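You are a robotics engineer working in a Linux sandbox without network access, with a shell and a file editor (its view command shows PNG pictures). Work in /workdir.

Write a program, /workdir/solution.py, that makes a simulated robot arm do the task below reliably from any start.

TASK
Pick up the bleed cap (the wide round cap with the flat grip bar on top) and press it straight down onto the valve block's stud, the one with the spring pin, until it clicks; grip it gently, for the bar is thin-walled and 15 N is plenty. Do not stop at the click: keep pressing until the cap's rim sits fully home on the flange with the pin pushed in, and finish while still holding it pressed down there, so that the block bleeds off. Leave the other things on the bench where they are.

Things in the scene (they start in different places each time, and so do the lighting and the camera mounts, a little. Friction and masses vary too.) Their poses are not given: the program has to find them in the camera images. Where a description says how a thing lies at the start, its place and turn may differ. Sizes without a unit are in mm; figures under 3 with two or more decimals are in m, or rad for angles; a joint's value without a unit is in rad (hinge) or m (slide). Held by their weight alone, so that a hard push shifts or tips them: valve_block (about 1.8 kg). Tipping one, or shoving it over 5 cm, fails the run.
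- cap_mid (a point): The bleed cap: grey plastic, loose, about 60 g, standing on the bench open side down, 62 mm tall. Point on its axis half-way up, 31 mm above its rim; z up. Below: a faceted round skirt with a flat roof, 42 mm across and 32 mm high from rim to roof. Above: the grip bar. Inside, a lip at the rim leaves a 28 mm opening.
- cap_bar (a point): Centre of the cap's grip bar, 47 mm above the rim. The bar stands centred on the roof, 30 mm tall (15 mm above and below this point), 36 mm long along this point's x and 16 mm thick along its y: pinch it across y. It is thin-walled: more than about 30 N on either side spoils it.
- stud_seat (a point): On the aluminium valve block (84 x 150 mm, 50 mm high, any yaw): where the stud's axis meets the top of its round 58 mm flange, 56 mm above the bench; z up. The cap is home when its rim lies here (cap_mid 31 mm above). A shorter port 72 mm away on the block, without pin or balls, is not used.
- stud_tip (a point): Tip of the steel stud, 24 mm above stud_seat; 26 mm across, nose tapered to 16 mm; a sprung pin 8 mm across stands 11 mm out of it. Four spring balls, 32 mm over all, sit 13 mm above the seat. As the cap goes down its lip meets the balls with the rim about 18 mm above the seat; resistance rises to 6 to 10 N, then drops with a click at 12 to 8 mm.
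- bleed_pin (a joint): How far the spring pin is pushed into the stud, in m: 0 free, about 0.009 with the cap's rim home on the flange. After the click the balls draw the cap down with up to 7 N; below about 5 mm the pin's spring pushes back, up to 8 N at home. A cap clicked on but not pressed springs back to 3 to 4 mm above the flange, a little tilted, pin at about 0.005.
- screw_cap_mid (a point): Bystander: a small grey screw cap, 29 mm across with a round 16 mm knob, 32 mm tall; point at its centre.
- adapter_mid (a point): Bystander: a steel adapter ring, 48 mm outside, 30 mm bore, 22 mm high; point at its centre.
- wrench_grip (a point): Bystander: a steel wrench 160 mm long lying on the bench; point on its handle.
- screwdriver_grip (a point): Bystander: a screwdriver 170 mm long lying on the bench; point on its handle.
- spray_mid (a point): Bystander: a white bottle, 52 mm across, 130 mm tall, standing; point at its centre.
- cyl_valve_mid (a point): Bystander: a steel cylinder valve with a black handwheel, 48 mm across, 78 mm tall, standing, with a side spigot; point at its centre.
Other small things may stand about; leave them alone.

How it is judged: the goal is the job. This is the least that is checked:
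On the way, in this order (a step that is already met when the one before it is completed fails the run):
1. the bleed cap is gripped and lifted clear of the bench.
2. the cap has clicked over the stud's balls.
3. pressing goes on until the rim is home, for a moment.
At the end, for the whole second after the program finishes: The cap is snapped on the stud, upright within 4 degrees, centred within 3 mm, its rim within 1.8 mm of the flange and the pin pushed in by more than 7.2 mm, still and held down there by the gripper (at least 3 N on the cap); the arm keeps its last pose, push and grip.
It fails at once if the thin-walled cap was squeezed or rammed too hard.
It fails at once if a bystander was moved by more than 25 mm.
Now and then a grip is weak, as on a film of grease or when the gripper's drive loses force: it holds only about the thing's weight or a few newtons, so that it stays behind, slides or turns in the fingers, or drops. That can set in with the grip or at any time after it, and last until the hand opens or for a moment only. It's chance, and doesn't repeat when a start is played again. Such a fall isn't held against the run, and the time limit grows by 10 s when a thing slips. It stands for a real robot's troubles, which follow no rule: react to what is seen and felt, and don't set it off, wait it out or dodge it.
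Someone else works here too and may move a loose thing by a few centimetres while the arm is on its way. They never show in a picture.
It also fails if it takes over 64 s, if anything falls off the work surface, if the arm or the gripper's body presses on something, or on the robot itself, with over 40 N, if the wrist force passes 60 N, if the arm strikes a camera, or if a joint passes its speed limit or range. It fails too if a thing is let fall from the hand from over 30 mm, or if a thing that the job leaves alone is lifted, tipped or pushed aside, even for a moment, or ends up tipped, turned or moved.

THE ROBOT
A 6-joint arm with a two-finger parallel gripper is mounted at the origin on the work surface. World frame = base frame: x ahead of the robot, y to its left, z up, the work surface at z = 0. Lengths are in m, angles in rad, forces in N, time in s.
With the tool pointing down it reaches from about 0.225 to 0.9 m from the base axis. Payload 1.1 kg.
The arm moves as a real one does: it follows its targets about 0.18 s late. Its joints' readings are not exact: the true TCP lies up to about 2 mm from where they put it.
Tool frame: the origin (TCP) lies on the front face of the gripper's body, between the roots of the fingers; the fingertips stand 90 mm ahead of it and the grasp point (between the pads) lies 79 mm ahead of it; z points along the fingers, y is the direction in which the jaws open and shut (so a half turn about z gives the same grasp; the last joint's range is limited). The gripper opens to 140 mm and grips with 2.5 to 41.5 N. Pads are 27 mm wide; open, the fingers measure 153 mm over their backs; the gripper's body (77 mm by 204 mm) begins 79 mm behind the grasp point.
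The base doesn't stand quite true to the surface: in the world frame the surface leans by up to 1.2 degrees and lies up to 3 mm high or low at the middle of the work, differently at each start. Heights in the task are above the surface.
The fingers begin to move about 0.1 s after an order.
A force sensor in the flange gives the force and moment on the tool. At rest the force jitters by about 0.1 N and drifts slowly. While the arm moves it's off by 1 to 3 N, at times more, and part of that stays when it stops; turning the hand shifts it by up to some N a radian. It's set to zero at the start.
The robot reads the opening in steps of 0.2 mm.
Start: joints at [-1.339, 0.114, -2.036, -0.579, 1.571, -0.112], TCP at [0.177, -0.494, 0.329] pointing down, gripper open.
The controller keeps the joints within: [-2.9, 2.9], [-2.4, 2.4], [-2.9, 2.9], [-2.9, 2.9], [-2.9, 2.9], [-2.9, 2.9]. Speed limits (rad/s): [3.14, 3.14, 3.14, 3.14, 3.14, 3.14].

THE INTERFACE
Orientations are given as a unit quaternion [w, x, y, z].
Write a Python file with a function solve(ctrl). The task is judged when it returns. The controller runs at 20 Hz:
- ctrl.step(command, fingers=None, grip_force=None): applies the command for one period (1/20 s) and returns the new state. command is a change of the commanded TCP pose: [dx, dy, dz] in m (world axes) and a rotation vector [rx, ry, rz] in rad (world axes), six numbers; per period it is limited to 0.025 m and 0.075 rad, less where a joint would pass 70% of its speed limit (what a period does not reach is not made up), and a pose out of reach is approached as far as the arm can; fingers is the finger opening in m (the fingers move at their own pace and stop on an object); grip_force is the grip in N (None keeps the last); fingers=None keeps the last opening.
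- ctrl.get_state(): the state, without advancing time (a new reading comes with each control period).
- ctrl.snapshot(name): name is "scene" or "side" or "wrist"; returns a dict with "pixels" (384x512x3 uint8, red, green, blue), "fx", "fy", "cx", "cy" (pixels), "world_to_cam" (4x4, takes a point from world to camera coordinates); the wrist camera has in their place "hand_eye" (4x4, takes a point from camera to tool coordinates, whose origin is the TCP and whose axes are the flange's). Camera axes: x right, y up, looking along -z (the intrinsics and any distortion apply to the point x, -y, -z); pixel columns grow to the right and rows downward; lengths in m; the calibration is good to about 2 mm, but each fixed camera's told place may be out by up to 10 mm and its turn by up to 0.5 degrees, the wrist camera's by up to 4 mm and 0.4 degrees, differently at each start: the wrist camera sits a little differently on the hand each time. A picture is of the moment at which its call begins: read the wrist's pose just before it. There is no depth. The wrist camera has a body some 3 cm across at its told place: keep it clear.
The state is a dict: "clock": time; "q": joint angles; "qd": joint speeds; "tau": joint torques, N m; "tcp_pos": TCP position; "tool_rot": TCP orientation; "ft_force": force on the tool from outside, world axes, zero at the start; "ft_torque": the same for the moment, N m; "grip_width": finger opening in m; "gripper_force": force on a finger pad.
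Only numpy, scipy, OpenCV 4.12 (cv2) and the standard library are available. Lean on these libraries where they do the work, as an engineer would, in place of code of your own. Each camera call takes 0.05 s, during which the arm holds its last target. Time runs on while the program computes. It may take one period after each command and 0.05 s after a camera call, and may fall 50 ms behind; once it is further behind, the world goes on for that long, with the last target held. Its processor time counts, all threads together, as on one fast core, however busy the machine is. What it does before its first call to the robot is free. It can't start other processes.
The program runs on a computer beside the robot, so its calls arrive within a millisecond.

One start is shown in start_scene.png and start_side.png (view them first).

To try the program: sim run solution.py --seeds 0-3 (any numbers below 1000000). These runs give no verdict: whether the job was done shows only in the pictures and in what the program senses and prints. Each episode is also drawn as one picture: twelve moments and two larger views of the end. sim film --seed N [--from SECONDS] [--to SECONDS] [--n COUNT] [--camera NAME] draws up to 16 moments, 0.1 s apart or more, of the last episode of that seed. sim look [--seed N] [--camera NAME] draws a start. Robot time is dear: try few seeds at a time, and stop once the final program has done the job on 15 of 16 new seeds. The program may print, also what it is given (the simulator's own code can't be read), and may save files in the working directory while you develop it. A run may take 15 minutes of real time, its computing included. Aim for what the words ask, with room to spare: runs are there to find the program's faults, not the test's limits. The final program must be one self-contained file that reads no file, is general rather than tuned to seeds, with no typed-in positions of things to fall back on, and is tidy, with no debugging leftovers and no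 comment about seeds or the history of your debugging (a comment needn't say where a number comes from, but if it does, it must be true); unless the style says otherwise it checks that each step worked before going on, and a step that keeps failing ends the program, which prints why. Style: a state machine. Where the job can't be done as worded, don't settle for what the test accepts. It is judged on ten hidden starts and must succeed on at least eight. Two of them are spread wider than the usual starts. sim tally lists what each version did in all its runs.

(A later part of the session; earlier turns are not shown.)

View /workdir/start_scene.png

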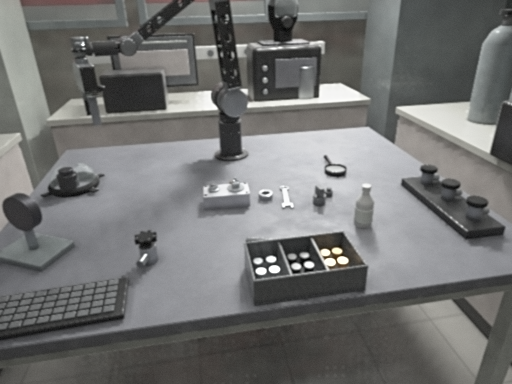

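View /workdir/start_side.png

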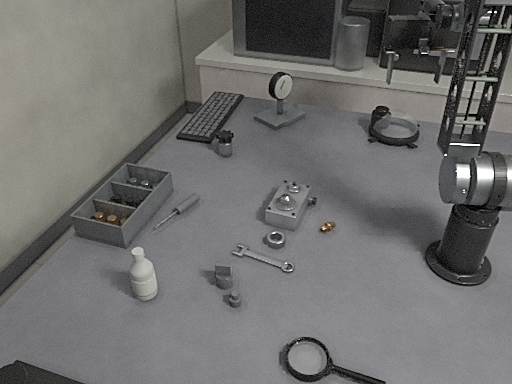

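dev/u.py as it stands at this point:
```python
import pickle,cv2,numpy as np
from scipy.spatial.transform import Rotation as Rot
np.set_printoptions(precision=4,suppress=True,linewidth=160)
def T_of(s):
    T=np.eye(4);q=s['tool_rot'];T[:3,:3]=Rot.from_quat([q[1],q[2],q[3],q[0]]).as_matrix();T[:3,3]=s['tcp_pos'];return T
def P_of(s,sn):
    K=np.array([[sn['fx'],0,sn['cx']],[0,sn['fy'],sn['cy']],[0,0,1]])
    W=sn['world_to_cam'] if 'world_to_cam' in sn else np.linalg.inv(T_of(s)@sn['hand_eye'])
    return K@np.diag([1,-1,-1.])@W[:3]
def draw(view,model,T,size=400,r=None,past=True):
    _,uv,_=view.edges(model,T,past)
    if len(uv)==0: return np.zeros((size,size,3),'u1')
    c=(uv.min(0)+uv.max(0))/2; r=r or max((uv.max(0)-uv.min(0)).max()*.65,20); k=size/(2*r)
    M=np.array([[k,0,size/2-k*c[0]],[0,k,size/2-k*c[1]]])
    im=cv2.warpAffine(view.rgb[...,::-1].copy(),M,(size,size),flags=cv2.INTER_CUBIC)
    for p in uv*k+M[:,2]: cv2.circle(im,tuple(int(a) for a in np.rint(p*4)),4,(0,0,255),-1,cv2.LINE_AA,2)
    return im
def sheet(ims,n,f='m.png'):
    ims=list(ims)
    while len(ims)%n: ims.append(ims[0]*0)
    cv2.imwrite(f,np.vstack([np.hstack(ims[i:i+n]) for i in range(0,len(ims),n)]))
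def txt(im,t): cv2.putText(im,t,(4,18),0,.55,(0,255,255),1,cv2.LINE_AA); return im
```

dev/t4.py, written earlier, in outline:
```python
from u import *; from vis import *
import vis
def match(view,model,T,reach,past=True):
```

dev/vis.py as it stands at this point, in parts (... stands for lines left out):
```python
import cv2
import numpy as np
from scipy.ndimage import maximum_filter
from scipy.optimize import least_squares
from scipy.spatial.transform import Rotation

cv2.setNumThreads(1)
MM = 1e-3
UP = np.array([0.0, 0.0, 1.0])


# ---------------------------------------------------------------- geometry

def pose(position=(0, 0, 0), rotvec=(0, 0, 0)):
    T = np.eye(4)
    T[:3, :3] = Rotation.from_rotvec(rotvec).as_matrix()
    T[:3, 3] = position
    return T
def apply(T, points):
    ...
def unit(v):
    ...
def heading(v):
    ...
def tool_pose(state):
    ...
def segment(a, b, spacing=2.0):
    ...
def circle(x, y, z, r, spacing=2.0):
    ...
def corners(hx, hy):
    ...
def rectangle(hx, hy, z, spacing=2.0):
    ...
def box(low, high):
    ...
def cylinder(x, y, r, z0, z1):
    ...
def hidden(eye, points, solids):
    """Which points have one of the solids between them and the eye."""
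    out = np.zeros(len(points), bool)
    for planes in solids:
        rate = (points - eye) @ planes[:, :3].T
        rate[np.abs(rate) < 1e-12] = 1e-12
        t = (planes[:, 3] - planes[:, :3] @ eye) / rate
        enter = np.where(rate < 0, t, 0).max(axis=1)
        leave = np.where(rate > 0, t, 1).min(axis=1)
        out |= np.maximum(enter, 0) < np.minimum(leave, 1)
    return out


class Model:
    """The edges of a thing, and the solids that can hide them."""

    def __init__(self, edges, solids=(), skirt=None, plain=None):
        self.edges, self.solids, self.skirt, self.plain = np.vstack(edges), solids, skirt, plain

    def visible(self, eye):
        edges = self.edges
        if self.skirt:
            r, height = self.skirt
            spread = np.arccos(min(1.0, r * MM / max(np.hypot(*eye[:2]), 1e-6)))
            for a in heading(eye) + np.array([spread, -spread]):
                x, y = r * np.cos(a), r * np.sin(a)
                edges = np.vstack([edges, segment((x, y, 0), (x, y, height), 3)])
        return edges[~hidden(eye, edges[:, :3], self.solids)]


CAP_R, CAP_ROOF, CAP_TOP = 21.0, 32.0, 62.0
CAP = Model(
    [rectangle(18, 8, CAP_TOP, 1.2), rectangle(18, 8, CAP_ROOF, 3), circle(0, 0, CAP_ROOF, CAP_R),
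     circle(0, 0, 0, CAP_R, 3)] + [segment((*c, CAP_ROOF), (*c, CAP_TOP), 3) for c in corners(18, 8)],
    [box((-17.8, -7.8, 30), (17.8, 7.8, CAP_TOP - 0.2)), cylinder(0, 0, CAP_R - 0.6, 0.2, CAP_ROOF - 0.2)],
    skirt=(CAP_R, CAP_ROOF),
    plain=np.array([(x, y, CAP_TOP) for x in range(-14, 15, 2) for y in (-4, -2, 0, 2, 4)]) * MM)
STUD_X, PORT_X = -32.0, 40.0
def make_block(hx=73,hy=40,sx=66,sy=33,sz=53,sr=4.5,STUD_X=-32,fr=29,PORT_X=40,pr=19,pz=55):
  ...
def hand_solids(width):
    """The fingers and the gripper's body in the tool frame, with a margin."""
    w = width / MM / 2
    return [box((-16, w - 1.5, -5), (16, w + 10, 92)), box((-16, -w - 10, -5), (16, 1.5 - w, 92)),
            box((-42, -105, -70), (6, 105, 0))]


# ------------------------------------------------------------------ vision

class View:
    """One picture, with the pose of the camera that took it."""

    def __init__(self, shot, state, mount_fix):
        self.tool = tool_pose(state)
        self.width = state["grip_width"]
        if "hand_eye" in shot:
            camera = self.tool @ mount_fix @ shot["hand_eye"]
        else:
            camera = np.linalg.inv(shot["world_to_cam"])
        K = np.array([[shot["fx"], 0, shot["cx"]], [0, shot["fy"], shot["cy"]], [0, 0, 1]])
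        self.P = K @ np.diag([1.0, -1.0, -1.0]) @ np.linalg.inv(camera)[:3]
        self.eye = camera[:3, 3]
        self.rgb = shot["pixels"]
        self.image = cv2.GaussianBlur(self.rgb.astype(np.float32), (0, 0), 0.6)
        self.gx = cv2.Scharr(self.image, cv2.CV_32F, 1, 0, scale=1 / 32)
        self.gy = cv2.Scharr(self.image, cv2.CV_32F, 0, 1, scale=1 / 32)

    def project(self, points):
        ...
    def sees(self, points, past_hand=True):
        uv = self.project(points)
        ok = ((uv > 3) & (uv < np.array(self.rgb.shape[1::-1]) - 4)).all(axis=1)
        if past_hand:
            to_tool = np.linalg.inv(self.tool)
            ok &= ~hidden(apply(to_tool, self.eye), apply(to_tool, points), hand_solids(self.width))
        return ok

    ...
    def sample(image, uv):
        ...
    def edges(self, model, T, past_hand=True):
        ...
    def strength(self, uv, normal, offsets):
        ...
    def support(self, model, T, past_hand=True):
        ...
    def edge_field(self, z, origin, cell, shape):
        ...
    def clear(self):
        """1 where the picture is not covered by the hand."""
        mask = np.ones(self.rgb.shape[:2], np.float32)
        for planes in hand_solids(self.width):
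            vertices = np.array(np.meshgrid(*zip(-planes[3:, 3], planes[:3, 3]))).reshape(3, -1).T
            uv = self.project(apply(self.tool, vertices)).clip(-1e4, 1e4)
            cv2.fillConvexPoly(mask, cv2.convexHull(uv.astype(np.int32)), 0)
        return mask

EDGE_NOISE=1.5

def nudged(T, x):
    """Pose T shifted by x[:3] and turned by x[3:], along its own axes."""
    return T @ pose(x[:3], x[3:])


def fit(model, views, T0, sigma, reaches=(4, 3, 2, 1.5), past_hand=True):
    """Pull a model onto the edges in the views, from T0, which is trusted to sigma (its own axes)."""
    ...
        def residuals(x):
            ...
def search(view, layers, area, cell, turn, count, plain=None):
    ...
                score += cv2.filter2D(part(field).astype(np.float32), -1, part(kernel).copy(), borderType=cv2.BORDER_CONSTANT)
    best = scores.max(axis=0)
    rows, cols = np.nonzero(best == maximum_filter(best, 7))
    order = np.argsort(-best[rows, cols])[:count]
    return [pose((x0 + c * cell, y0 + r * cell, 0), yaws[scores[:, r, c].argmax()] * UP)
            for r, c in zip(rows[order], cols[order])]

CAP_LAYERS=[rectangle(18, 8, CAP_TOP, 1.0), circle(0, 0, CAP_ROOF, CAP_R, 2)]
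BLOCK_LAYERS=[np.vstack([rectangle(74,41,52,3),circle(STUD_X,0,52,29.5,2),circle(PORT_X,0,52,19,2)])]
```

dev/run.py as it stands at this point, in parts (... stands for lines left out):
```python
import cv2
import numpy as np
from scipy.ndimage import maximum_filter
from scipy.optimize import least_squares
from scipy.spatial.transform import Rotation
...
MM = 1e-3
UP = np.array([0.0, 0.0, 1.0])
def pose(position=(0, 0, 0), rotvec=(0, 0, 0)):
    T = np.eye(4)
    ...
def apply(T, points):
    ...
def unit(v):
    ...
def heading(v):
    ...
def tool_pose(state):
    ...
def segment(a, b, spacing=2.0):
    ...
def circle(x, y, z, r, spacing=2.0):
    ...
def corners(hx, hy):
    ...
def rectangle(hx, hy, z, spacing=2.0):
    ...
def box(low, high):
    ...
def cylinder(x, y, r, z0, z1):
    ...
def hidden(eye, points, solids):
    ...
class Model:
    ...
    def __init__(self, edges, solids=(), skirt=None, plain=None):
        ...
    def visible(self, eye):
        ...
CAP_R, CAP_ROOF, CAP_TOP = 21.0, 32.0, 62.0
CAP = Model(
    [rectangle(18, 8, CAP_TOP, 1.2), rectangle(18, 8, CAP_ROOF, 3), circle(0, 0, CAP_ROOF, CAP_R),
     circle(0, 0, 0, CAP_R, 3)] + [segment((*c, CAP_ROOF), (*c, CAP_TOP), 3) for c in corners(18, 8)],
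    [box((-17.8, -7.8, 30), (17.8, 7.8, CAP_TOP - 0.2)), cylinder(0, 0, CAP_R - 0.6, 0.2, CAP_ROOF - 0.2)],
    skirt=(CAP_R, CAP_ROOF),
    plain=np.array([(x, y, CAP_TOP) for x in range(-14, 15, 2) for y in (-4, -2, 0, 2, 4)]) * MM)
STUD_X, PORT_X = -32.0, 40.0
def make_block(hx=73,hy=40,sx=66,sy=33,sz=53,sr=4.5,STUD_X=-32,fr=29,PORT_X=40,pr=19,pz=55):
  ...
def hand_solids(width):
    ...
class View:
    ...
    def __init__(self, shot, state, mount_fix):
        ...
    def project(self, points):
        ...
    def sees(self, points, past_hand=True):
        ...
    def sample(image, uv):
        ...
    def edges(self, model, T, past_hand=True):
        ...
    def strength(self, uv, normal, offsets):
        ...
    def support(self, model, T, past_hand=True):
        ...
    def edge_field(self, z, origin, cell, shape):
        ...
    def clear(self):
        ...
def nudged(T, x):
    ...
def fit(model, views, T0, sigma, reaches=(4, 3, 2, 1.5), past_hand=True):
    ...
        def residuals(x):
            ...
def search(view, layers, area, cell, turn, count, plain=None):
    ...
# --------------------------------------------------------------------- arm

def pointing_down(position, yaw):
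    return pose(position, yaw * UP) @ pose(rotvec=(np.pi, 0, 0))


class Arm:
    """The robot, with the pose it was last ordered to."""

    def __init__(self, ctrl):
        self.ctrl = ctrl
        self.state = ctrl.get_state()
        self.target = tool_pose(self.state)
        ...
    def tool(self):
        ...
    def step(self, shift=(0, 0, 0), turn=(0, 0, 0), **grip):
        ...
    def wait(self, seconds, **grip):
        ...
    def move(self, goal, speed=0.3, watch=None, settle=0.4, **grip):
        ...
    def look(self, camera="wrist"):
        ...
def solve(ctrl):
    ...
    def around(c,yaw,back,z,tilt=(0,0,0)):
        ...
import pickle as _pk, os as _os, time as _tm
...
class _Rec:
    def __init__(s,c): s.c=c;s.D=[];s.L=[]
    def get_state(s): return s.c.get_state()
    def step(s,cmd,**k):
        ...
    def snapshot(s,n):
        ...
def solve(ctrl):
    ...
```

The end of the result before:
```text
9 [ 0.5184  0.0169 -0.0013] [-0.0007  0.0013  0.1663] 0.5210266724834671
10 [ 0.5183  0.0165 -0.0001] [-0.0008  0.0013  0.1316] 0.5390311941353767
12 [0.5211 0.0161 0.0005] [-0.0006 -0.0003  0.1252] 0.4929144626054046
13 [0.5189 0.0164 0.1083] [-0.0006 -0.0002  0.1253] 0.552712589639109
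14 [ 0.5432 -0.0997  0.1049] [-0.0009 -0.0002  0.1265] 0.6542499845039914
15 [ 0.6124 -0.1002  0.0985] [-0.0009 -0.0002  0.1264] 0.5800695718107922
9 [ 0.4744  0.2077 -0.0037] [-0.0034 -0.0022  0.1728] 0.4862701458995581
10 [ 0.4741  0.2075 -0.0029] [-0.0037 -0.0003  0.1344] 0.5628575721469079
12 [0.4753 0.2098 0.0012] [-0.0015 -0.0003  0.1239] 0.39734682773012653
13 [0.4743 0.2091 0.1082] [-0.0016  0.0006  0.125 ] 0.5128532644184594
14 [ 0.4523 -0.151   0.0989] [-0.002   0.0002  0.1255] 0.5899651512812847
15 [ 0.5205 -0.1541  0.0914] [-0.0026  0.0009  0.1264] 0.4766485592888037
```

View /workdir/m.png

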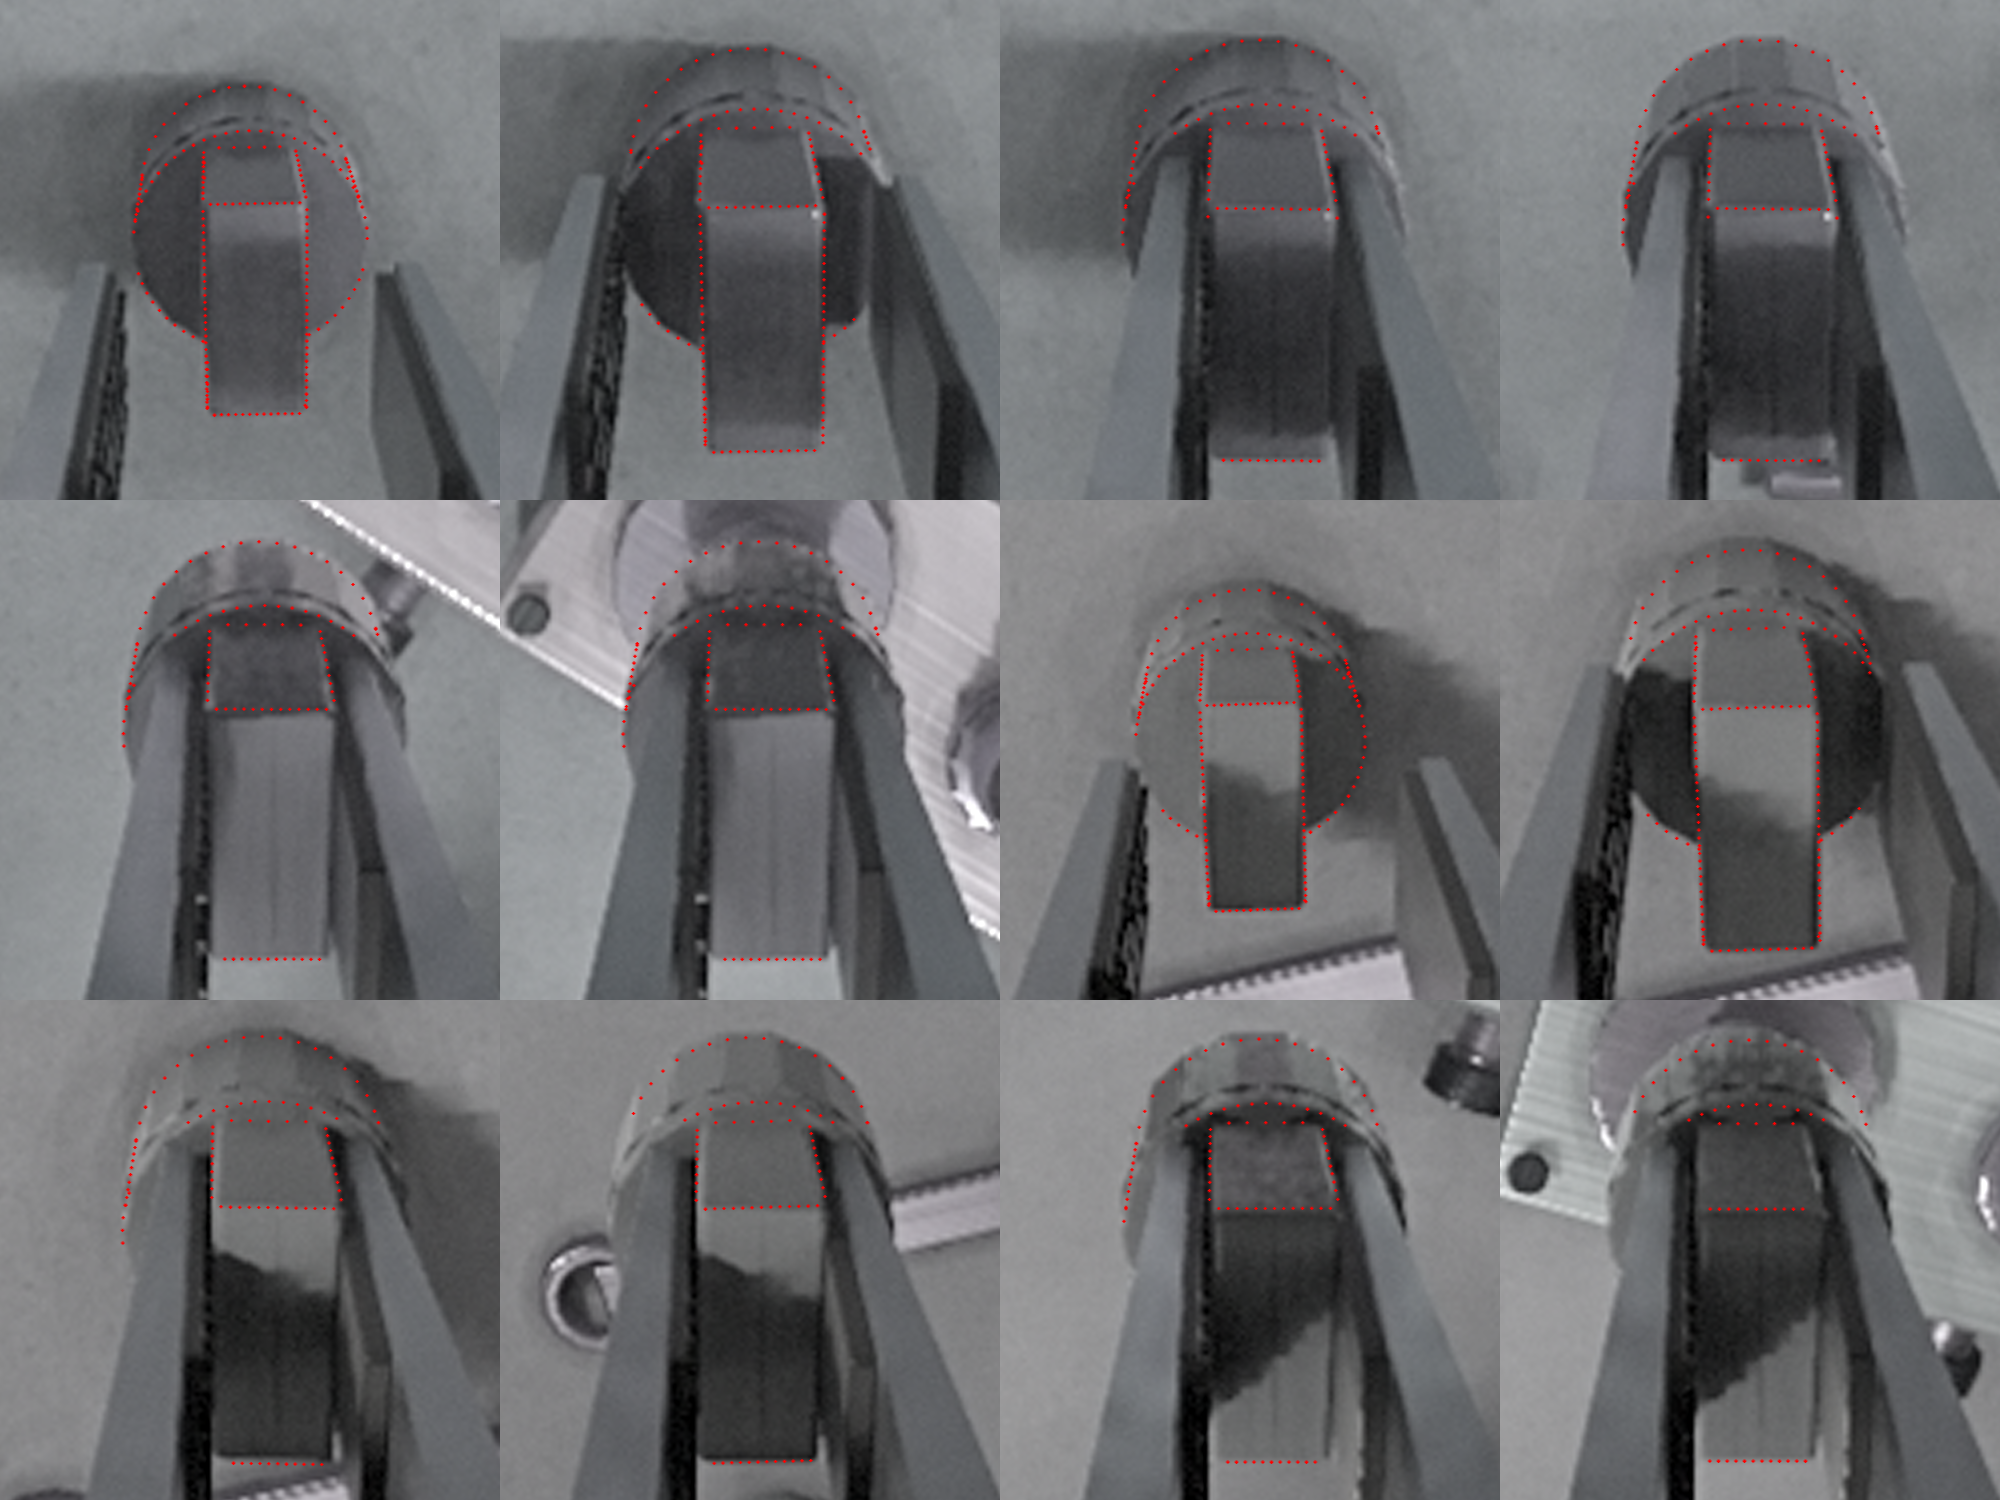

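```bash
cd /workdir/dev; cat > t8.py <<'E'
from u import *; from vis import *; from t4 import match
for f,m,c in [('4171165445',[-0.5,.95,-3.1],(.5193,.0166,.0036)),('4170901304',[-2.6,.1,-1.7],(.4748,.2109,.003))]:
    D,L=pickle.load(open(f'log/{f}.pkl','rb')); F=pose(np.array(m)*MM)
    for ids in ((9,10),(13,14,15)):
      Ms=[]
      for i in ids:
        v=View(D[i][2],D[i][1],F)
        if i<11: T0=pose(c,heading(v.tool[:3,0])*UP)
        else: T0=v.tool@pose((0,0,.1222),(np.pi,0,0))
        T=max([fit(CAP,[v],nudged(T0,[a,0,0,0,0,0]),[.003,.003,.005,.001,.001,.05]) for a in (-.003,0,.003)],key=lambda T:v.support(CAP,T))
        Ms.append((v,T0,match(v,CAP,T,2)))
      def res(x):
        R=[]
        for v,T0,(p,uv,n,w) in Ms:
            p=p/MM;z=p[:,2].round(3);r=np.hypot(p[:,0],p[:,1]);bar=abs(r-21)>.01
            p[bar,:2]*=[1+x[3]/18,1+x[4]/8]
            p[~bar&(z==32),:2]*=1+x[5]/21;p[~bar&(z<32),:2]*=1+x[6]/21
            R.append(w*((v.project(apply(nudged(T0,[x[0]*MM,x[1]*MM,0,0,0,x[2]*.01]),p*MM))-uv)*n).sum(1))
        return np.r_[np.concatenate(R),x*.05]
      print(ids,least_squares(res,np.zeros(7),loss='cauchy',f_scale=.5).x.round(2))
E
python3 t8.py
python3 - <<'E'
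from u import *
for f,i,(u,v) in [('d1_0.pkl',4,(208,25)),('d1_0.pkl',4,(215,55)),('d1_1.pkl',4,(220,15)),('d1_2.pkl',4,(190,10)),('log/4171165445.pkl',6,(30,20)),('log/4170901304.pkl',6,(30,82)),('log/4170901304.pkl',6,(5,82))]:
    D=pickle.load(open(f,'rb'))[0];im=D[i][2]['pixels'];print(im[v-2:v+3,u-2:u+3].mean((0,1)),np.median(im[:220],(0,1)))
E
```

```text
(9, 10) [ 1.86 -0.81  1.77 -0.52 -0.26 -0.67 -0.22]
(13, 14, 15) [ 1.21  0.3  -0.24 -0.79 -0.11 -0.57 -0.5 ]
(9, 10) [-0.34  0.28  3.61 -0.53 -0.37 -0.75 -1.27]
(13, 14, 15) [-0.27 -0.13  0.86 -0.63 -0.19 -0.47  0.09]
[169.32 169.6  163.84] [122. 123. 126.]
[193.64 193.4  187.12] [122. 123. 126.]
[209.76 208.56 208.04] [131. 132. 133.]
[178.24 180.8  174.56] [136. 133. 137.]
[164.76 164.72 165.16] [136. 140. 143.]
[116.72 116.08 114.6 ] [129. 129. 130.]
[93.56 93.04 92.08] [129. 129. 130.]
```

```bash
cd /workdir/dev; cat > head.py <<'E'
"""Pick up the bleed cap, press it home on the valve block's stud and hold it there.

Things are found by fitting their edges to the wrist camera's pictures; contacts
are made by feel. The job itself is the state machine in the class Job.
"""
E
python3 - <<'E'
s=open('vis.py').read()
a=s.index('CAP_R, CAP_ROOF');b=s.index('# ------------------------------------------------------------------ vision')
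s=s[:a]+'''# The cap, with its origin at the centre of the rim. Its edges are rounded, so
# they show a little inside the nominal sizes.
CAP_R, CAP_ROOF, CAP_TOP, BAR_X, BAR_Y = 20.8, 32.0, 62.0, 17.4, 7.75
CAP_LAYERS = [rectangle(BAR_X, BAR_Y, CAP_TOP, 1.2), circle(0, 0, CAP_ROOF, CAP_R - 0.4)]
CAP = Model(
    CAP_LAYERS + [rectangle(BAR_X, BAR_Y, CAP_ROOF, 3), circle(0, 0, 0, CAP_R, 2.5)]
    + [segment((*c, CAP_ROOF), (*c, CAP_TOP), 3) for c in corners(BAR_X, BAR_Y)],
    [box((0.2 - BAR_X, 0.2 - BAR_Y, 30), (BAR_X - 0.2, BAR_Y - 0.2, CAP_TOP - 0.2)),
     cylinder(0, 0, CAP_R - 0.8, 0.2, CAP_ROOF - 0.2)],
    skirt=(CAP_R, CAP_ROOF),
    plain=np.array([(x, y, CAP_TOP) for x in range(-14, 15, 2) for y in range(-4, 5, 2)]) * MM)

# The block, with its origin under its centre: top face, corner screws, flange and port.
STUD_X, PORT_X = -32.0, 40.0
SEAT = np.array([STUD_X, 0, 56]) * MM
BLOCK_SOLIDS = [cylinder(STUD_X, 0, 16, 56, 80), cylinder(STUD_X, 0, 5, 80, 91), cylinder(PORT_X, 0, 14, 56, 72)]
BLOCK_FITTINGS = Model([circle(STUD_X, 0, 56, 29), circle(PORT_X, 0, 54.5, 19, 3)], BLOCK_SOLIDS)
BLOCK = Model([BLOCK_FITTINGS.edges, rectangle(73.2, 40.3, 50, 4)]
              + [circle(*c, 52, 4.5, 1.5) for c in corners(66.3, 33.2)], BLOCK_SOLIDS)
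BLOCK_LAYERS = [np.vstack([rectangle(74, 41, 52, 3), circle(STUD_X, 0, 52, 29.5), circle(PORT_X, 0, 52, 19)])]


def pads_model(width):
    """The outlines of the two finger pads in the tool frame."""
    w, x, root, tip = width / MM / 2, 12, 34.5, 88.5
    edges = []
    for face, back in ((w - 0.2, w + 3), (-w - 0.4, -w - 3)):
        edges += [segment((-x, face, tip), (x, face, tip), 1), segment((-x, face, root), (-x, face, tip)),
                  segment((-x, face, root), (-x, back, root), 0.4), segment((x, face, tip), (x, back, tip), 0.5),
                  segment((x, back, root), (x, back, tip)), segment((x, back, root), (-x, back, root))]
    return Model(edges)


def hand_solids(width):
    """What of the hand blocks the wrist camera's view, in the tool frame, with a margin."""
    w = width / MM / 2
    return [box((-15, w - 0.8, -5), (15, w + 9, 91)), box((-15, -w - 9, -5), (15, 0.8 - w, 91)),
            box((-42, -105, -30), (12, 105, 0))]


'''+s[b:]
s=s[:s.index('CAP_LAYERS=[')]
s=s.replace("\nEDGE_NOISE=1.5\n","\n").replace("UP = np.array([0.0, 0.0, 1.0])\n","DT = 0.05\nUP = np.array([0.0, 0.0, 1.0])\nEDGE_NOISE = 1.5  # grey levels per pixel\n")
s=s.replace("""        self.width = state["grip_width"]
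        if "hand_eye" in shot:
""","""        self.width = state["grip_width"]
        self.hand = []
        if "hand_eye" in shot:
            self.hand = hand_solids(self.width)
""").replace("apply(to_tool, points), hand_solids(self.width))","apply(to_tool, points), self.hand)").replace("for planes in hand_solids(self.width):","for planes in self.hand:")
s+='''
def around(point, reach):
    return (point[0] - reach, point[0] + reach), (point[1] - reach, point[1] + reach)


def mount_correction(view):
    """How the wrist camera really sits on the hand, judged from where it sees the pads."""
    pads = pads_model(view.width)
    grid = np.arange(-4, 5, 2) * MM
    starts = [view.tool @ pose((x, y, z)) for x in grid for y in grid for z in grid]
    starts.sort(key=lambda T: -view.support(pads, T, past_hand=False))
    fits = [fit(pads, [view], T, [0.003] * 3 + [0.002] * 3, (3, 2, 1.5), past_hand=False) for T in starts[:3]]
    seen = max(fits, key=lambda T: view.support(pads, T, past_hand=False))
    return np.linalg.inv(seen) @ view.tool, view.support(pads, seen, past_hand=False)


def find_block(view, area):
    """The block's pose and its support. Flange and port tell which end is which."""
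    found = []
    for guess in search(view, BLOCK_LAYERS, area, 0.003, 2 * np.pi, 2):
        ways = [fit(BLOCK, [view], guess @ pose((0, 0, z), turn * UP), BLOCK_SIGMA, (5, 4, 3, 2, 1.5))
                for turn in (0, np.pi) for z in (-0.004, 0.004)]
        found.append(max(ways, key=lambda T: view.support(BLOCK, T) + view.support(BLOCK_FITTINGS, T)))
    T = max(found, key=lambda T: view.support(BLOCK, T))
    return T, view.support(BLOCK, T)


def find_caps(view, area, cell, count, lean):
    """Upright caps that the view may show, as (support, pose), best first."""
    guesses = search(view, CAP_LAYERS, area, cell, np.pi, count, CAP.plain)
    fits = [fit(CAP, [view], pose(T[:3, 3]) @ lean @ pose(rotvec=heading(T[:3, 0]) * UP), CAP_SIGMA, (3, 2, 1.5))
            for T in guesses]
    return sorted(((view.support(CAP, T), T) for T in fits), key=lambda found: -found[0])


def tall_places(side, wrist_views):
    """Places where the white top of the bottle may be: bright at its height, seen from the side and from above."""
    x, y = np.meshgrid(*[np.arange(*span, 0.004) for span in BENCH])
    points = np.c_[x.ravel(), y.ravel(), np.full(x.size, BOTTLE_HEIGHT)]

    def bright(view):
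        seen = view.sees(points)
        grey = view.sample(view.image, view.project(points).reshape(*x.shape, 2)).mean(axis=2).ravel()
        return seen & (grey > 1.15 * np.median(grey[seen])), seen

    votes, chances = np.sum([bright(view) for view in wrist_views], axis=0)
    mask = (bright(side)[0] & (2 * votes >= chances)).reshape(x.shape).astype(np.uint8)
    return points[cv2.morphologyEx(mask, cv2.MORPH_OPEN, np.ones((2, 2))).ravel() > 0]

'''
s=s.replace("EDGE_NOISE = 1.5  # grey levels per pixel\n",'''EDGE_NOISE = 1.5  # grey levels per pixel

BENCH = ((0.28, 0.82), (-0.42, 0.56))  # the part of the bench that is searched
BOTTLE_HEIGHT = 0.130
BLOCK_SIGMA = (0.01, 0.01, 0.005, 0.012, 0.012, 0.2)
CAP_SIGMA = (0.01, 0.01, 0.005, 0.001, 0.001, 0.2)
''')
open('vis2.py','w').write(s)
E
cat > job.py <<'E'

# --------------------------------------------------------------------- arm

FLIP = pose(rotvec=(np.pi, 0, 0))  # from a frame with z up to a tool pointing down


class Arm:
    """The robot, with the pose it was last ordered to."""

    def __init__(self, ctrl):
        self.ctrl = ctrl
        self.state = ctrl.get_state()
        self.target = tool_pose(self.state)
        self.mount_fix = np.eye(4)
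        self.force_zero = np.zeros(3)

    @property
    def tool(self):
        return tool_pose(self.state)

    @property
    def force(self):
        return self.state["ft_force"] - self.force_zero

    def step(self, shift=(0, 0, 0), turn=(0, 0, 0), **grip):
        self.target[:3, 3] += shift
        self.target[:3, :3] = Rotation.from_rotvec(turn).as_matrix() @ self.target[:3, :3]
        self.state = self.ctrl.step(np.r_[shift, turn], **grip)

    def wait(self, seconds, **grip):
        for _ in range(round(seconds / DT)):
            self.step(**grip)

    def tare(self):
        readings = []
        for _ in range(4):
            self.step()
            readings.append(self.state["ft_force"])
        self.force_zero = np.mean(readings, axis=0)

    def move(self, goal, speed=0.3, halt=None, settle=0.4, **grip):
        """Go to a pose in a smooth straight line; False if halt() cut the move short."""
        shift = goal[:3, 3] - self.target[:3, 3]
        turn = Rotation.from_matrix(goal[:3, :3] @ self.target[:3, :3].T).as_rotvec()
        length, angle = np.linalg.norm(shift), np.linalg.norm(turn)
        seconds = max(1.5 * length / speed, 1.5 * angle / 1.2, 2.2 * np.sqrt(length), 0.15)
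        s = np.linspace(0, 1, int(np.ceil(seconds / DT)) + 1)
        for part in np.r_[np.diff(s * s * (3 - 2 * s)), np.zeros(round(settle / DT))]:
            self.step(part * shift, part * turn, **grip)
            if halt and halt():
                return False
        return True

    def trim(self, goal):
        """Take out what the arm, at rest, still lacks of a position."""
        self.move(pose(goal[:3, 3] - self.tool[:3, 3]) @ self.target, settle=0.3)

    def rise_to(self, height, **options):
        return self.move(pose(max(0, height - self.target[2, 3]) * UP) @ self.target, **options)

    def lower(self, distance, speed, force):
        """Go down until something pushes back, and then stay there; True if it did."""
        sag = self.target[2, 3] - self.tool[2, 3]
        steps = max(1, int(np.ceil(distance / speed / DT)))
        for drop in np.r_[np.full(steps, distance / steps), np.zeros(4)]:
            self.step(-drop * UP)
            if self.force[2] > force:
                self.step((self.tool[2, 3] + sag - self.target[2, 3]) * UP)
                return True
        return False

    def look(self, camera="wrist"):
        self.state = self.ctrl.get_state()
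        return View(self.ctrl.snapshot(camera), self.state, self.mount_fix)


# --------------------------------------------------------------------- job

SURVEY_STOPS = [(0.60, -0.13, 0.33), (0.60, 0.08, 0.33), (0.58, 0.29, 0.33)]  # these views cover the bench
FINGERS = 0.090  # from the TCP to the fingertips
DEEP = FINGERS + CAP_ROOF * MM  # from the TCP to the rim, with the fingertips on the roof
SHALLOW = BOTTLE_HEIGHT + 0.007  # the same with the gripper's body kept above the bottle
BAR_THICKNESS = 0.016
GRIP, LIGHT_GRIP = 13.0, 2.5
PRESS, FIRM_PRESS = 15.0, 19.0
CAP_SEEN, BLOCK_SEEN = 0.33, 0.5  # least support for a sighting
MAX_VISITS = 5


class Failed(Exception):
    pass


def lean_angle(a, b):
    return np.arccos(np.clip(a[:3, 2] @ b[:3, 2], -1, 1))


class Job:
    """A state machine: each state does one step, checks it and returns the next state."""

    def __init__(self, ctrl):
        self.arm = Arm(ctrl)
        self.lean = np.eye(4)  # the bench's lean in the world frame
        self.block = None
        self.cap = None  # where the cap stands, or stood
        self.candidates = []
        self.tall = np.zeros((0, 3))
        self.held = None  # the cap's pose in the tool frame
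        self.trouble = ""

    def run(self):
        visits = Counter()
        state = self.calibrate
        while state:
            visits[state] += 1
            if visits[state] > MAX_VISITS:
                raise Failed(f"'{state.__name__}' keeps failing: {self.trouble}")
            self.report(state.__name__)
            state = state()

    def report(self, text):
        print(f"{self.arm.state['clock']:5.1f} s  {text}")

    def retry(self, state, trouble):
        self.trouble = trouble
        self.report(f"  {trouble}")
        return state

    def above(self, point, yaw, height, back=0.0):
        """The tool pose square to the bench, at a height over a point and drawn back from it."""
        return pose(point) @ self.lean @ pose(rotvec=yaw * UP) @ pose((-back, 0, height)) @ FLIP

    def grip_yaw(self):
        """The tool's yaw for pinching the bar: of the two, the one nearer the last joint's middle."""
        azimuth = heading(self.cap[:3, 3])
        return azimuth + (heading(self.cap[:3, 0]) - azimuth + np.pi / 2) % np.pi - np.pi / 2

    def grip_lost(self):
        return abs(self.arm.state["grip_width"] - BAR_THICKNESS) > 0.004

    def see_held(self, view):
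        """The cap's pose in the tool frame and its support. It can slide and turn between the pads only."""
        steady = fit(CAP, [view], view.tool @ self.held, (0.002, 0.0002, 0.0005, 0.001, 0.015, 0.002), (3, 2, 1.5))
        pivot = pose((0, 0, 0.047))
        starts = [view.tool @ pose((x, 0, z)) @ self.held @ pivot @ pose(rotvec=(0, a, 0)) @ np.linalg.inv(pivot)
                  for x in (-0.003, 0, 0.003) for z in np.arange(-0.004, 0.025, 0.003) for a in np.arange(-3, 4) * 0.08]
        best = steady
        if view.support(CAP, steady) < 0.45:
            starts.sort(key=lambda T: -view.support(CAP, T))
            fits = [fit(CAP, [view], T, (0.003, 0.0002, 0.003, 0.001, 0.05, 0.002), (3, 2, 1.5)) for T in starts[:4]]
            moved = max(fits, key=lambda T: view.support(CAP, T))
            if view.support(CAP, moved) > view.support(CAP, steady) + 0.1:
                best = moved
        DBG('held',(np.linalg.inv(view.tool) @ best)[:3,3]*1000,np.degrees(lean_angle(best,view.tool@FLIP)),view.support(CAP,steady),view.support(CAP,best),self.arm.state['gripper_force'])
        return np.linalg.inv(view.tool) @ best, view.support(CAP, best)

    def has_slipped(self, held):
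        return np.linalg.norm(held[:3, 3] - self.held[:3, 3]) > 0.004 or lean_angle(held, self.held) > 0.06

    # ---- states

    def calibrate(self):
        self.side = self.arm.look("side")
        self.arm.move(self.above(SURVEY_STOPS[0], 0, 0))
        fix, support = mount_correction(self.arm.look())
        DBG(fix[:3,3]*1000,support)
        if support < 0.55:
            return self.retry(self.calibrate, "the wrist camera does not make out the pads")
        self.arm.mount_fix = fix
        return self.survey

    def survey(self):
        arm = self.arm
        arm.rise_to(0.25, settle=0, fingers=0.14)
        views = []
        for stop in SURVEY_STOPS:
            arm.move(self.above(stop, 0, 0))
            views.append(arm.look())
        if self.block is None:
            self.tall = tall_places(self.side, views)
            for view in views:
                block, support = find_block(view, (BENCH[0], around(view.eye, 0.33)[1]))
                DBG('block',block[:3,3],block[:3,2],support,len(self.tall),self.tall.mean(0) if len(self.tall) else 0)
                if support > BLOCK_SEEN:
                    self.block = fit(BLOCK, views, block, BLOCK_SIGMA)
                    self.lean = pose(rotvec=np.cross(UP, self.block[:3, 2]))
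                    break
            else:
                return self.retry(self.survey, "the valve block is not to be seen")
        ranked = []
        for view in views:
            for support, T in find_caps(view, (BENCH[0], around(view.eye, 0.3)[1]), 0.002, 4, self.lean):
                others = [v.support(CAP, fit(CAP, [v], T, CAP_SIGMA, (3, 1.5))) for v in views if v is not view]
                ranked.append(((support + max(others)) / 2 if support > 0.2 else 0, T))
        self.candidates = []
        for score, T in sorted(ranked, key=lambda found: -found[0]):
            if score > 0.2 and all(np.linalg.norm(T[:2, 3] - other[:2, 3]) > 0.03 for other in self.candidates):
                self.candidates.append(T)
                DBG('cand',T[:3,3],score)
        return self.choose

    def choose(self):
        if not self.candidates:
            return self.retry(self.survey, "no standing cap is to be seen")
        self.cap = self.candidates.pop(0)
        return self.approach

    def approach(self):
        """Come down over the cap, looking again on the way, for it may have been moved."""
        arm = self.arm
        for height, opening in ((0.235, 0.14), (0.165, 0.07)):
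            arm.move(self.above(self.cap[:3, 3], self.grip_yaw(), height), fingers=opening)
            support, cap = find_caps(arm.look(), around(self.cap[:3, 3], 0.08), 0.0012, 4, self.lean)[0]
            DBG('cap',cap[:3,3],support)
            if support < CAP_SEEN:
                return self.retry(self.choose, "the cap is not where it was expected")
            self.cap = cap
        return self.straddle

    def straddle(self):
        """Lower the fingers either side of the bar, down to the roof if the body has room."""
        arm = self.arm
        goal = self.above(self.cap[:3, 3], self.grip_yaw(), 0.160)
        arm.move(goal, fingers=0.036)
        view = arm.look()
        cap = fit(CAP, [view], self.cap, (0.003, 0.003, 0.002, 0.001, 0.001, 0.1))
        DBG('cap',cap[:3,3],view.support(CAP,cap))
        if view.support(CAP, cap) < CAP_SEEN:
            return self.retry(self.approach, "the cap has been moved")
        self.cap = cap
        goal = self.above(cap[:3, 3], self.grip_yaw(), 0.160)
        arm.move(pose(arm.target[:3, 3] - arm.tool[:3, 3]) @ goal, settle=0.1)
        arm.tare()
        if arm.lower(0.160 - SHALLOW, 0.03, 3.0):
            arm.rise_to(0.2)
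            return self.retry(self.approach, "the hand met something above the cap")
        near = np.abs(apply(np.linalg.inv(goal), self.tall)[:, :2]) < np.array([0.039, 0.102]) + 0.02
        reach = SHALLOW
        if not near.all(axis=1).any():
            arm.wait(0.1, fingers=0.023)
            touched = arm.lower(SHALLOW - DEEP - 0.004, 0.015, 2.0) or arm.lower(0.009, 0.007, 2.0)
            reach = arm.tool[2, 3] - cap[2, 3]
            DBG('touch',touched,reach)
            if not touched:
                arm.rise_to(0.2, fingers=0.036)
                return self.retry(self.approach, "the fingertips did not meet the cap's roof")
            if reach < DEEP + 0.005:
                reach = DEEP
            else:
                arm.rise_to(arm.target[2, 3] + 0.004)
                reach += 0.004
        self.held = pose((0, 0, reach)) @ FLIP
        return self.grip

    def grip(self):
        arm = self.arm
        arm.wait(0.15)
        arm.wait(0.5, fingers=0.0, grip_force=GRIP)
        self.pick_pose = arm.target.copy()
        DBG('grip',arm.state['grip_width'],arm.state['gripper_force'],arm.force)
        if self.grip_lost() or arm.state["gripper_force"] < GRIP / 2:
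            return self.retry(self.release, "the fingers have no firm hold of the bar")
        self.held, _ = self.see_held(arm.look())
        return self.lift

    def lift(self):
        arm = self.arm
        arm.move(pose(0.02 * UP) @ arm.target, 0.08, settle=0.3)
        held, support = self.see_held(arm.look())
        if self.grip_lost() or support < 0.25 or self.has_slipped(held) or arm.state["gripper_force"] < GRIP / 2:
            return self.retry(self.put_back, "the cap did not come up with the hand")
        self.held = held
        return self.carry

    def carry(self):
        """Take the cap to just short of the stud, from where the camera sees the whole block."""
        arm = self.arm
        seat = apply(self.block, SEAT)
        goal = self.above(seat, heading(seat), self.held[2, 3] + 0.05, back=0.06)
        way = np.linspace(arm.tool[:2, 3], goal[:2, 3], 30)
        if (np.linalg.norm(self.tall[:, None, :2] - way, axis=2) < 0.05).any():
            goal[2, 3] = BOTTLE_HEIGHT + self.held[2, 3] + 0.02
        if not (arm.rise_to(goal[2, 3] - 0.03, speed=0.2, halt=self.grip_lost, settle=0)
                and arm.move(goal, halt=self.grip_lost)):
            return self.retry(self.recover, "the cap has dropped")
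        view = arm.look()
        block = fit(BLOCK, [view], self.block, BLOCK_SIGMA, (6, 4, 3, 2, 1.5))
        support = view.support(BLOCK, block)
        if support < 0.65:
            block, support = find_block(view, around(self.block[:3, 3], 0.1))
        DBG('block',block[:3,3],block[:3,2],support,view.support(BLOCK_FITTINGS,block))
        if support < BLOCK_SEEN:
            return self.retry(self.carry, "the valve block is not where it was")
        self.block = block
        return self.align

    def align(self):
        """Centre the rim over the stud, with both in the same picture."""
        arm = self.arm
        seat = apply(self.block, SEAT)
        if not arm.move(self.above(seat, heading(seat), self.held[2, 3] + 0.045), halt=self.grip_lost):
            return self.retry(self.recover, "the cap has dropped")
        for _ in range(4):
            view = arm.look()
            held, support = self.see_held(view)
            if self.grip_lost():
                return self.retry(self.recover, "the cap has dropped")
            if support < 0.25 or lean_angle(held, self.held) > 0.07:
                return self.retry(self.put_back, "the cap has turned in the fingers")
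            view.hand = view.hand + [box((-24, -24, 55), (24, 24, held[2, 3] / MM + 2))]
            block = fit(BLOCK, [view], self.block, (0.003, 0.003, 0.002, 0.003, 0.003, 0.03))
            if view.support(BLOCK, block) < BLOCK_SEEN:
                return self.retry(self.carry, "the valve block has been moved")
            off = apply(np.linalg.inv(block), (view.tool @ held)[:3, 3]) - SEAT
            DBG('off',off*1000,view.support(BLOCK,block),block[:3,3])
            if np.hypot(*off[:2]) < 0.0007:
                self.block, self.held = block, held
                return self.press
            arm.move(pose(-block[:3, :2] @ off[:2]) @ arm.target, settle=0.3)
        return self.retry(self.align, "the cap does not come to rest over the stud")

    def rim_height(self):
        """The rim's height over the flange, if the cap is where it was last seen in the hand."""
        return (apply(np.linalg.inv(self.block), (self.arm.tool @ self.held)[:3, 3]) - SEAT)[2]

    def push(self, force, **grip):
        """One period of pressing down with a force while yielding sideways."""
        axis = self.block[:3, 2]
        along = self.arm.force @ axis
        across = self.arm.force - along * axis
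        give = unit(across) * min(max(np.linalg.norm(across) - 0.8, 0) * 3e-5, 2e-4)
        self.arm.step(give - axis * np.clip((force - along) * 2.5e-5, -1e-3, 4e-4), **grip)
        return along

    def push_until_still(self, force, **grip):
        """Press until the hand has stopped under the force; False if it never does."""
        heights = []
        for _ in range(round(10 / DT)):
            along = self.push(force, **grip)
            heights.append(self.arm.tool[2, 3])
            if len(heights) > 8 and heights[-9] - heights[-1] < 0.00015 and along > force - 1.5:
                return True
            if self.grip_lost() or self.rim_height() < DEEP - self.held[2, 3] - 0.006:
                break
        return False

    def press(self):
        """Press the cap over the balls and on, down to the flange."""
        arm = self.arm
        arm.tare()
        arm.lower(max(self.rim_height() - 0.026, 0.001), 0.02, 3.0)
        for force in (PRESS, FIRM_PRESS):
            stopped = self.push_until_still(force)
            DBG('press',stopped,self.rim_height()*1000,arm.force)
            if not stopped or self.rim_height() < 0.005:
                break
        if not stopped or self.rim_height() >= 0.005:
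            return self.retry(self.back_off, "the cap did not go down over the stud")
        return self.hold

    def hold(self):
        """Rest the fingertips on the roof, so that the push does not rely on friction, and check the seat."""
        arm = self.arm
        if self.held[2, 3] > DEEP + 0.002:
            self.push_until_still(PRESS, grip_force=LIGHT_GRIP)
        stopped = self.push_until_still(PRESS, grip_force=GRIP)
        self.held[2, 3] = DEEP
        view = arm.look()
        held, support = self.see_held(view)
        off = apply(np.linalg.inv(self.block), (view.tool @ held)[:3, 3]) - SEAT
        DBG('hold',stopped,off*1000,np.degrees(lean_angle(view.tool@held,self.block)),arm.force)
        if not stopped or abs(self.rim_height()) > 0.004:
            return self.retry(self.back_off, "the rim is not home")
        self.report(f"the cap is home and held down with {arm.force[2]:.0f} N")
        return None

    def back_off(self):
        arm = self.arm
        arm.rise_to(apply(self.block, SEAT)[2] + self.held[2, 3] + 0.05, speed=0.04)
        return self.recover if self.grip_lost() else self.align

    def put_back(self):
        """Stand the cap where it was picked up, to take a new grip."""
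        arm = self.arm
        over = self.pick_pose.copy()
        over[2, 3] = arm.target[2, 3]
        if np.linalg.norm(over[:2, 3] - arm.target[:2, 3]) > 0.01:
            if not (arm.move(over, 0.2, self.grip_lost, settle=0)
                    and arm.move(pose(0.035 * UP) @ self.pick_pose, 0.15, self.grip_lost)):
                return self.retry(self.recover, "the cap has dropped")
        if self.grip_lost():
            return self.release
        arm.tare()
        arm.lower(arm.target[2, 3] - self.pick_pose[2, 3], 0.025, 2.5)
        return self.release

    def release(self):
        self.arm.wait(0.4, fingers=0.04)
        self.arm.rise_to(self.cap[2, 3] + 0.17, speed=0.15, settle=0)
        return self.approach

    def recover(self):
        self.arm.wait(0.5)
        return self.survey


def solve(ctrl):
    try:
        Job(ctrl).run()
    except Failed as reason:
        print(f"Gave up: {reason}")
E
sed -i 's/^import cv2$/from collections import Counter\n\nimport cv2/' vis2.py
cat >> rec.py <<'E'
def DBG(*a): print('        .',*[np.round(x,4) if isinstance(x,(float,np.ndarray)) else x for x in a])
E
cat > mk.sh <<'E'
cd /workdir/dev; cat head.py vis2.py job.py rec.py > run.py; cat head.py vis2.py job.py | grep -v 'DBG(' > ../solution.py
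E
sh mk.sh; cd ..; sim run dev/run.py --seeds 0-3
```

```text
seed 0: ran (35.78 s, 3.02 s of it while the program computed)
  peaks (forces smoothed over 0.04 s; joint_speed as a share of its limit): {'wrist_N': 15.48, 'joint_speed': 0.4}
  printed:
      0.0 s  calibrate
            . [ 1.4694 -0.2086  2.2159] 0.8732
      3.2 s  survey
            . block [ 0.5715 -0.2378  0.0019] [-0.0131 -0.0142  0.9998] 0.7274 3788 [0.3584 0.0202 0.13  ]
            . cand [0.5912 0.1191 0.0019] 0.5775
      7.1 s  choose
      7.1 s  approach
            . cap [0.5933 0.1185 0.0053] 0.6533
            . cap [0.5929 0.1191 0.0027] 0.5351
     12.6 s  straddle
            . cap [0.593  0.1189 0.003 ] 0.5642
     14.9 s  grip
            . grip 0.0159 12.9242 [-0.0334 -0.3974  1.196 ]
            . held [  0.1527  -0.0402 136.9085] 0.2687 0.3438 0.3438 12.9242
     15.6 s  lift
            . held [  0.0851  -0.1307 136.965 ] 0.4768 0.3908 0.3908 12.9113
     16.5 s  carry
            . block [ 0.5708 -0.2395 -0.0008] [-0.005  -0.0139  0.9999] 0.7782 0.5539
     19.3 s  align
            . held [  0.5478  -0.0841 137.1077] 0.1709 0.5282 0.5282 12.9117
            . off [ 0.5911  0.5513 46.1446] 0.7991 [ 0.5707 -0.2391 -0.0013]
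            . held [  0.4886  -0.0815 137.0751] 0.0157 0.5402 0.5402 12.9113
            . off [-0.2724  0.3609 45.9682] 0.82 [ 0.5707 -0.239  -0.0013]
     20.8 s  press
            . press True 0.4316 [-2.5871  1.3067 13.6534]
     30.3 s  hold
            . held [  2.1474  -0.0105 122.1571] 0.2086 0.5833 0.5833 20.833
            . hold True [ 0.033  -0.5085  1.5621] 0.8387 [-3.2032  1.1424 16.2919]
     34.4 s  the cap is home and held down with 16 N
    LOG /workdir/dev/log/4482027851.pkl
seed 1: ran (31.31 s, 2.96 s of it while the program computed)
  peaks (forces smoothed over 0.04 s; joint_speed as a share of its limit): {'wrist_N': 15.24, 'joint_speed': 0.21}
  printed:
      0.0 s  calibrate
            . [0.9803 3.6508 1.6586] 0.8918
      3.2 s  survey
            . block [ 0.5604 -0.135  -0.0009] [-0.0086 -0.0046  1.    ] 0.8026 3020 [0.4258 0.4584 0.13  ]
            . cand [0.5082 0.1742 0.0012] 0.5686
      7.0 s  choose
      7.0 s  approach
            . cap [0.5088 0.1736 0.0022] 0.5373
            . cap [ 0.5079  0.1732 -0.0007] 0.4583
     12.0 s  straddle
            . cap [ 0.5078  0.1734 -0.0008] 0.504
            . touch True 0.1234
     16.0 s  grip
            . grip 0.0159 15.5732 [0.1779 0.4198 5.3254]
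            . held [  0.3345  -0.0839 122.2114] 0.5901 0.4186 0.4186 15.5732
     16.6 s  lift
            . held [ -0.0237  -0.1643 122.1568] 1.2412 0.4496 0.4496 15.3029
     17.5 s  carry
            . block [ 0.5602 -0.1356 -0.0015] [-0.0133 -0.0078  0.9999] 0.7699 0.6225
     20.1 s  align
            . held [ -0.006   -0.0672 122.2817] 0.9649 0.5661 0.5661 15.3026
            . off [ 1.2082 -0.2137 46.3976] 0.8882 [ 0.5602 -0.1353 -0.002 ]
            . held [ -0.0413  -0.0784 122.3136] 0.9774 0.578 0.578 15.3027
            . off [ 0.6     0.6421 46.1397] 0.8959 [ 0.5601 -0.1352 -0.0019]
            . held [  0.0579  -0.1151 122.28  ] 0.8959 0.5436 0.5436 15.3028
            . off [-0.5804 -0.0915 45.7893] 0.8759 [ 0.5602 -0.1353 -0.0018]
     22.1 s  press
            . press True 2.1614 [-4.65    1.1551 13.5439]
     29.5 s  hold
            . held [ -0.2318  -0.1798 122.1996] 1.205 0.5537 0.5537 16.3465
            . hold True [-0.789   1.3386  2.2353] 1.2226 [-3.8609  0.7862 14.9998]
     30.0 s  the cap is home and held down with 15 N
    LOG /workdir/dev/log/4479976168.pkl
seed 2: ran (34.23 s, 2.68 s of it while the program computed)
  peaks (forces smoothed over 0.04 s; joint_speed as a share of its limit): {'wrist_N': 13.83, 'joint_speed': 0.19}; upsets: ['cap was moved 19 mm at 10.0 s']
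  printed:
      0.0 s  calibrate
            . [2.4405 0.5883 0.6351] 0.8543
      3.2 s  survey
            . block [ 0.5057 -0.1861 -0.0024] [-0.0049 -0.0213  0.9998] 0.7481 1423 [0.3522 0.3687 0.13  ]
            . cand [0.6508 0.2726 0.0021] 0.5545
      7.1 s  choose
      7.1 s  approach
            . cap [0.6648 0.2638 0.0017] 0.6417
            . cap [0.6649 0.2639 0.002 ] 0.7178
     11.9 s  straddle
            . cap [0.6659 0.2641 0.004 ] 0.6901
     14.2 s  grip
            . grip 0.0159 12.9906 [-0.1041  0.0195  1.0236]
            . held [ -0.2419  -0.1695 137.2449] 0.4888 0.4579 0.4579 12.9906
     14.8 s  lift
            . held [ -0.5273  -0.2866 137.5065] 0.4109 0.5172 0.5172 12.9894
     15.6 s  carry
            . block [ 0.5049 -0.1874 -0.0027] [-0.0017 -0.0199  0.9998] 0.7732 0.5734
     18.8 s  align
            . held [ -0.22    -0.2703 137.2213] 0.9385 0.5202 0.5202 12.9894
            . off [-0.1051 -0.2736 47.5334] 0.7981 [ 0.5048 -0.1872 -0.0042]
     19.8 s  press
            . press True 0.9069 [-4.2846  1.5873 13.8498]
     28.2 s  hold
            . held [  1.4129  -0.1588 121.8647] 0.6999 0.6124 0.6124 15.5403
            . hold True [-0.4075 -0.5331  1.4371] 1.1125 [-2.3217  0.6123 13.9565]
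     32.9 s  the cap is home and held down with 14 N
    LOG /workdir/dev/log/4480575330.pkl
seed 3: ran (31.99 s, 2.69 s of it while the program computed)
  peaks (forces smoothed over 0.04 s; joint_speed as a share of its limit): {'wrist_N': 15.2, 'joint_speed': 0.23}; upsets: ['cap was moved 25 mm at 5.0 s']
  printed:
      0.0 s  calibrate
            . [-0.8625  1.0155  2.7436] 0.8438
      3.2 s  survey
            . block [ 0.4597 -0.1378 -0.0061] [-0.0082 -0.0036  1.    ] 0.8117 1789 [0.3454 0.2845 0.13  ]
            . cand [ 0.5596  0.2476 -0.0011] 0.5882
            . cand [0.3738 0.0382 0.0034] 0.2193
      7.1 s  choose
      7.1 s  approach
            . cap [0.559  0.2468 0.0022] 0.6303
            . cap [0.5587 0.2466 0.0009] 0.6892
     11.9 s  straddle
            . cap [0.5587 0.2466 0.0004] 0.6871
            . touch True 0.122
     16.0 s  grip
            . grip 0.0159 15.2396 [1.0591 0.0616 4.6803]
            . held [ -0.0554  -0.0319 122.2044] 0.1345 0.5969 0.5969 15.2396
     16.7 s  lift
            . held [ -0.3725  -0.0107 122.4054] 0.0707 0.5797 0.5797 14.7239
     17.4 s  carry
            . block [ 0.4604 -0.1397 -0.0055] [-0.0115 -0.0112  0.9999] 0.754 0.5662
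     20.6 s  align
            . held [ -0.0848  -0.0399 122.0864] 0.5069 0.7021 0.7021 14.7243
            . off [ 1.2247 -0.164  47.1169] 0.8012 [ 0.4603 -0.1391 -0.0055]
            . held [ -0.1164  -0.0424 122.1274] 0.5155 0.7109 0.7109 14.7237
            . off [ 0.0621  0.4101 46.4883] 0.8033 [ 0.4604 -0.1391 -0.0054]
     22.2 s  press
            . press True 1.4627 [-3.1566  0.8609 14.2401]
     30.1 s  hold
            . held [  0.2735  -0.0082 121.8992] 0.7674 0.5932 0.5932 14.05
            . hold True [-0.7751 -0.2533  1.6943] 1.5811 [-2.2477  0.2742 13.7211]
     30.6 s  the cap is home and held down with 14 N
    LOG /workdir/dev/log/4479394938.pkl
seed 0 drawn, picture: /workdir/pics/film_10_0.png
seed 1 drawn, picture: /workdir/pics/film_10_1.png
seed 2 drawn, picture: /workdir/pics/film_10_2.png
seed 3 drawn, picture: /workdir/pics/film_10_3.png
4 run
```

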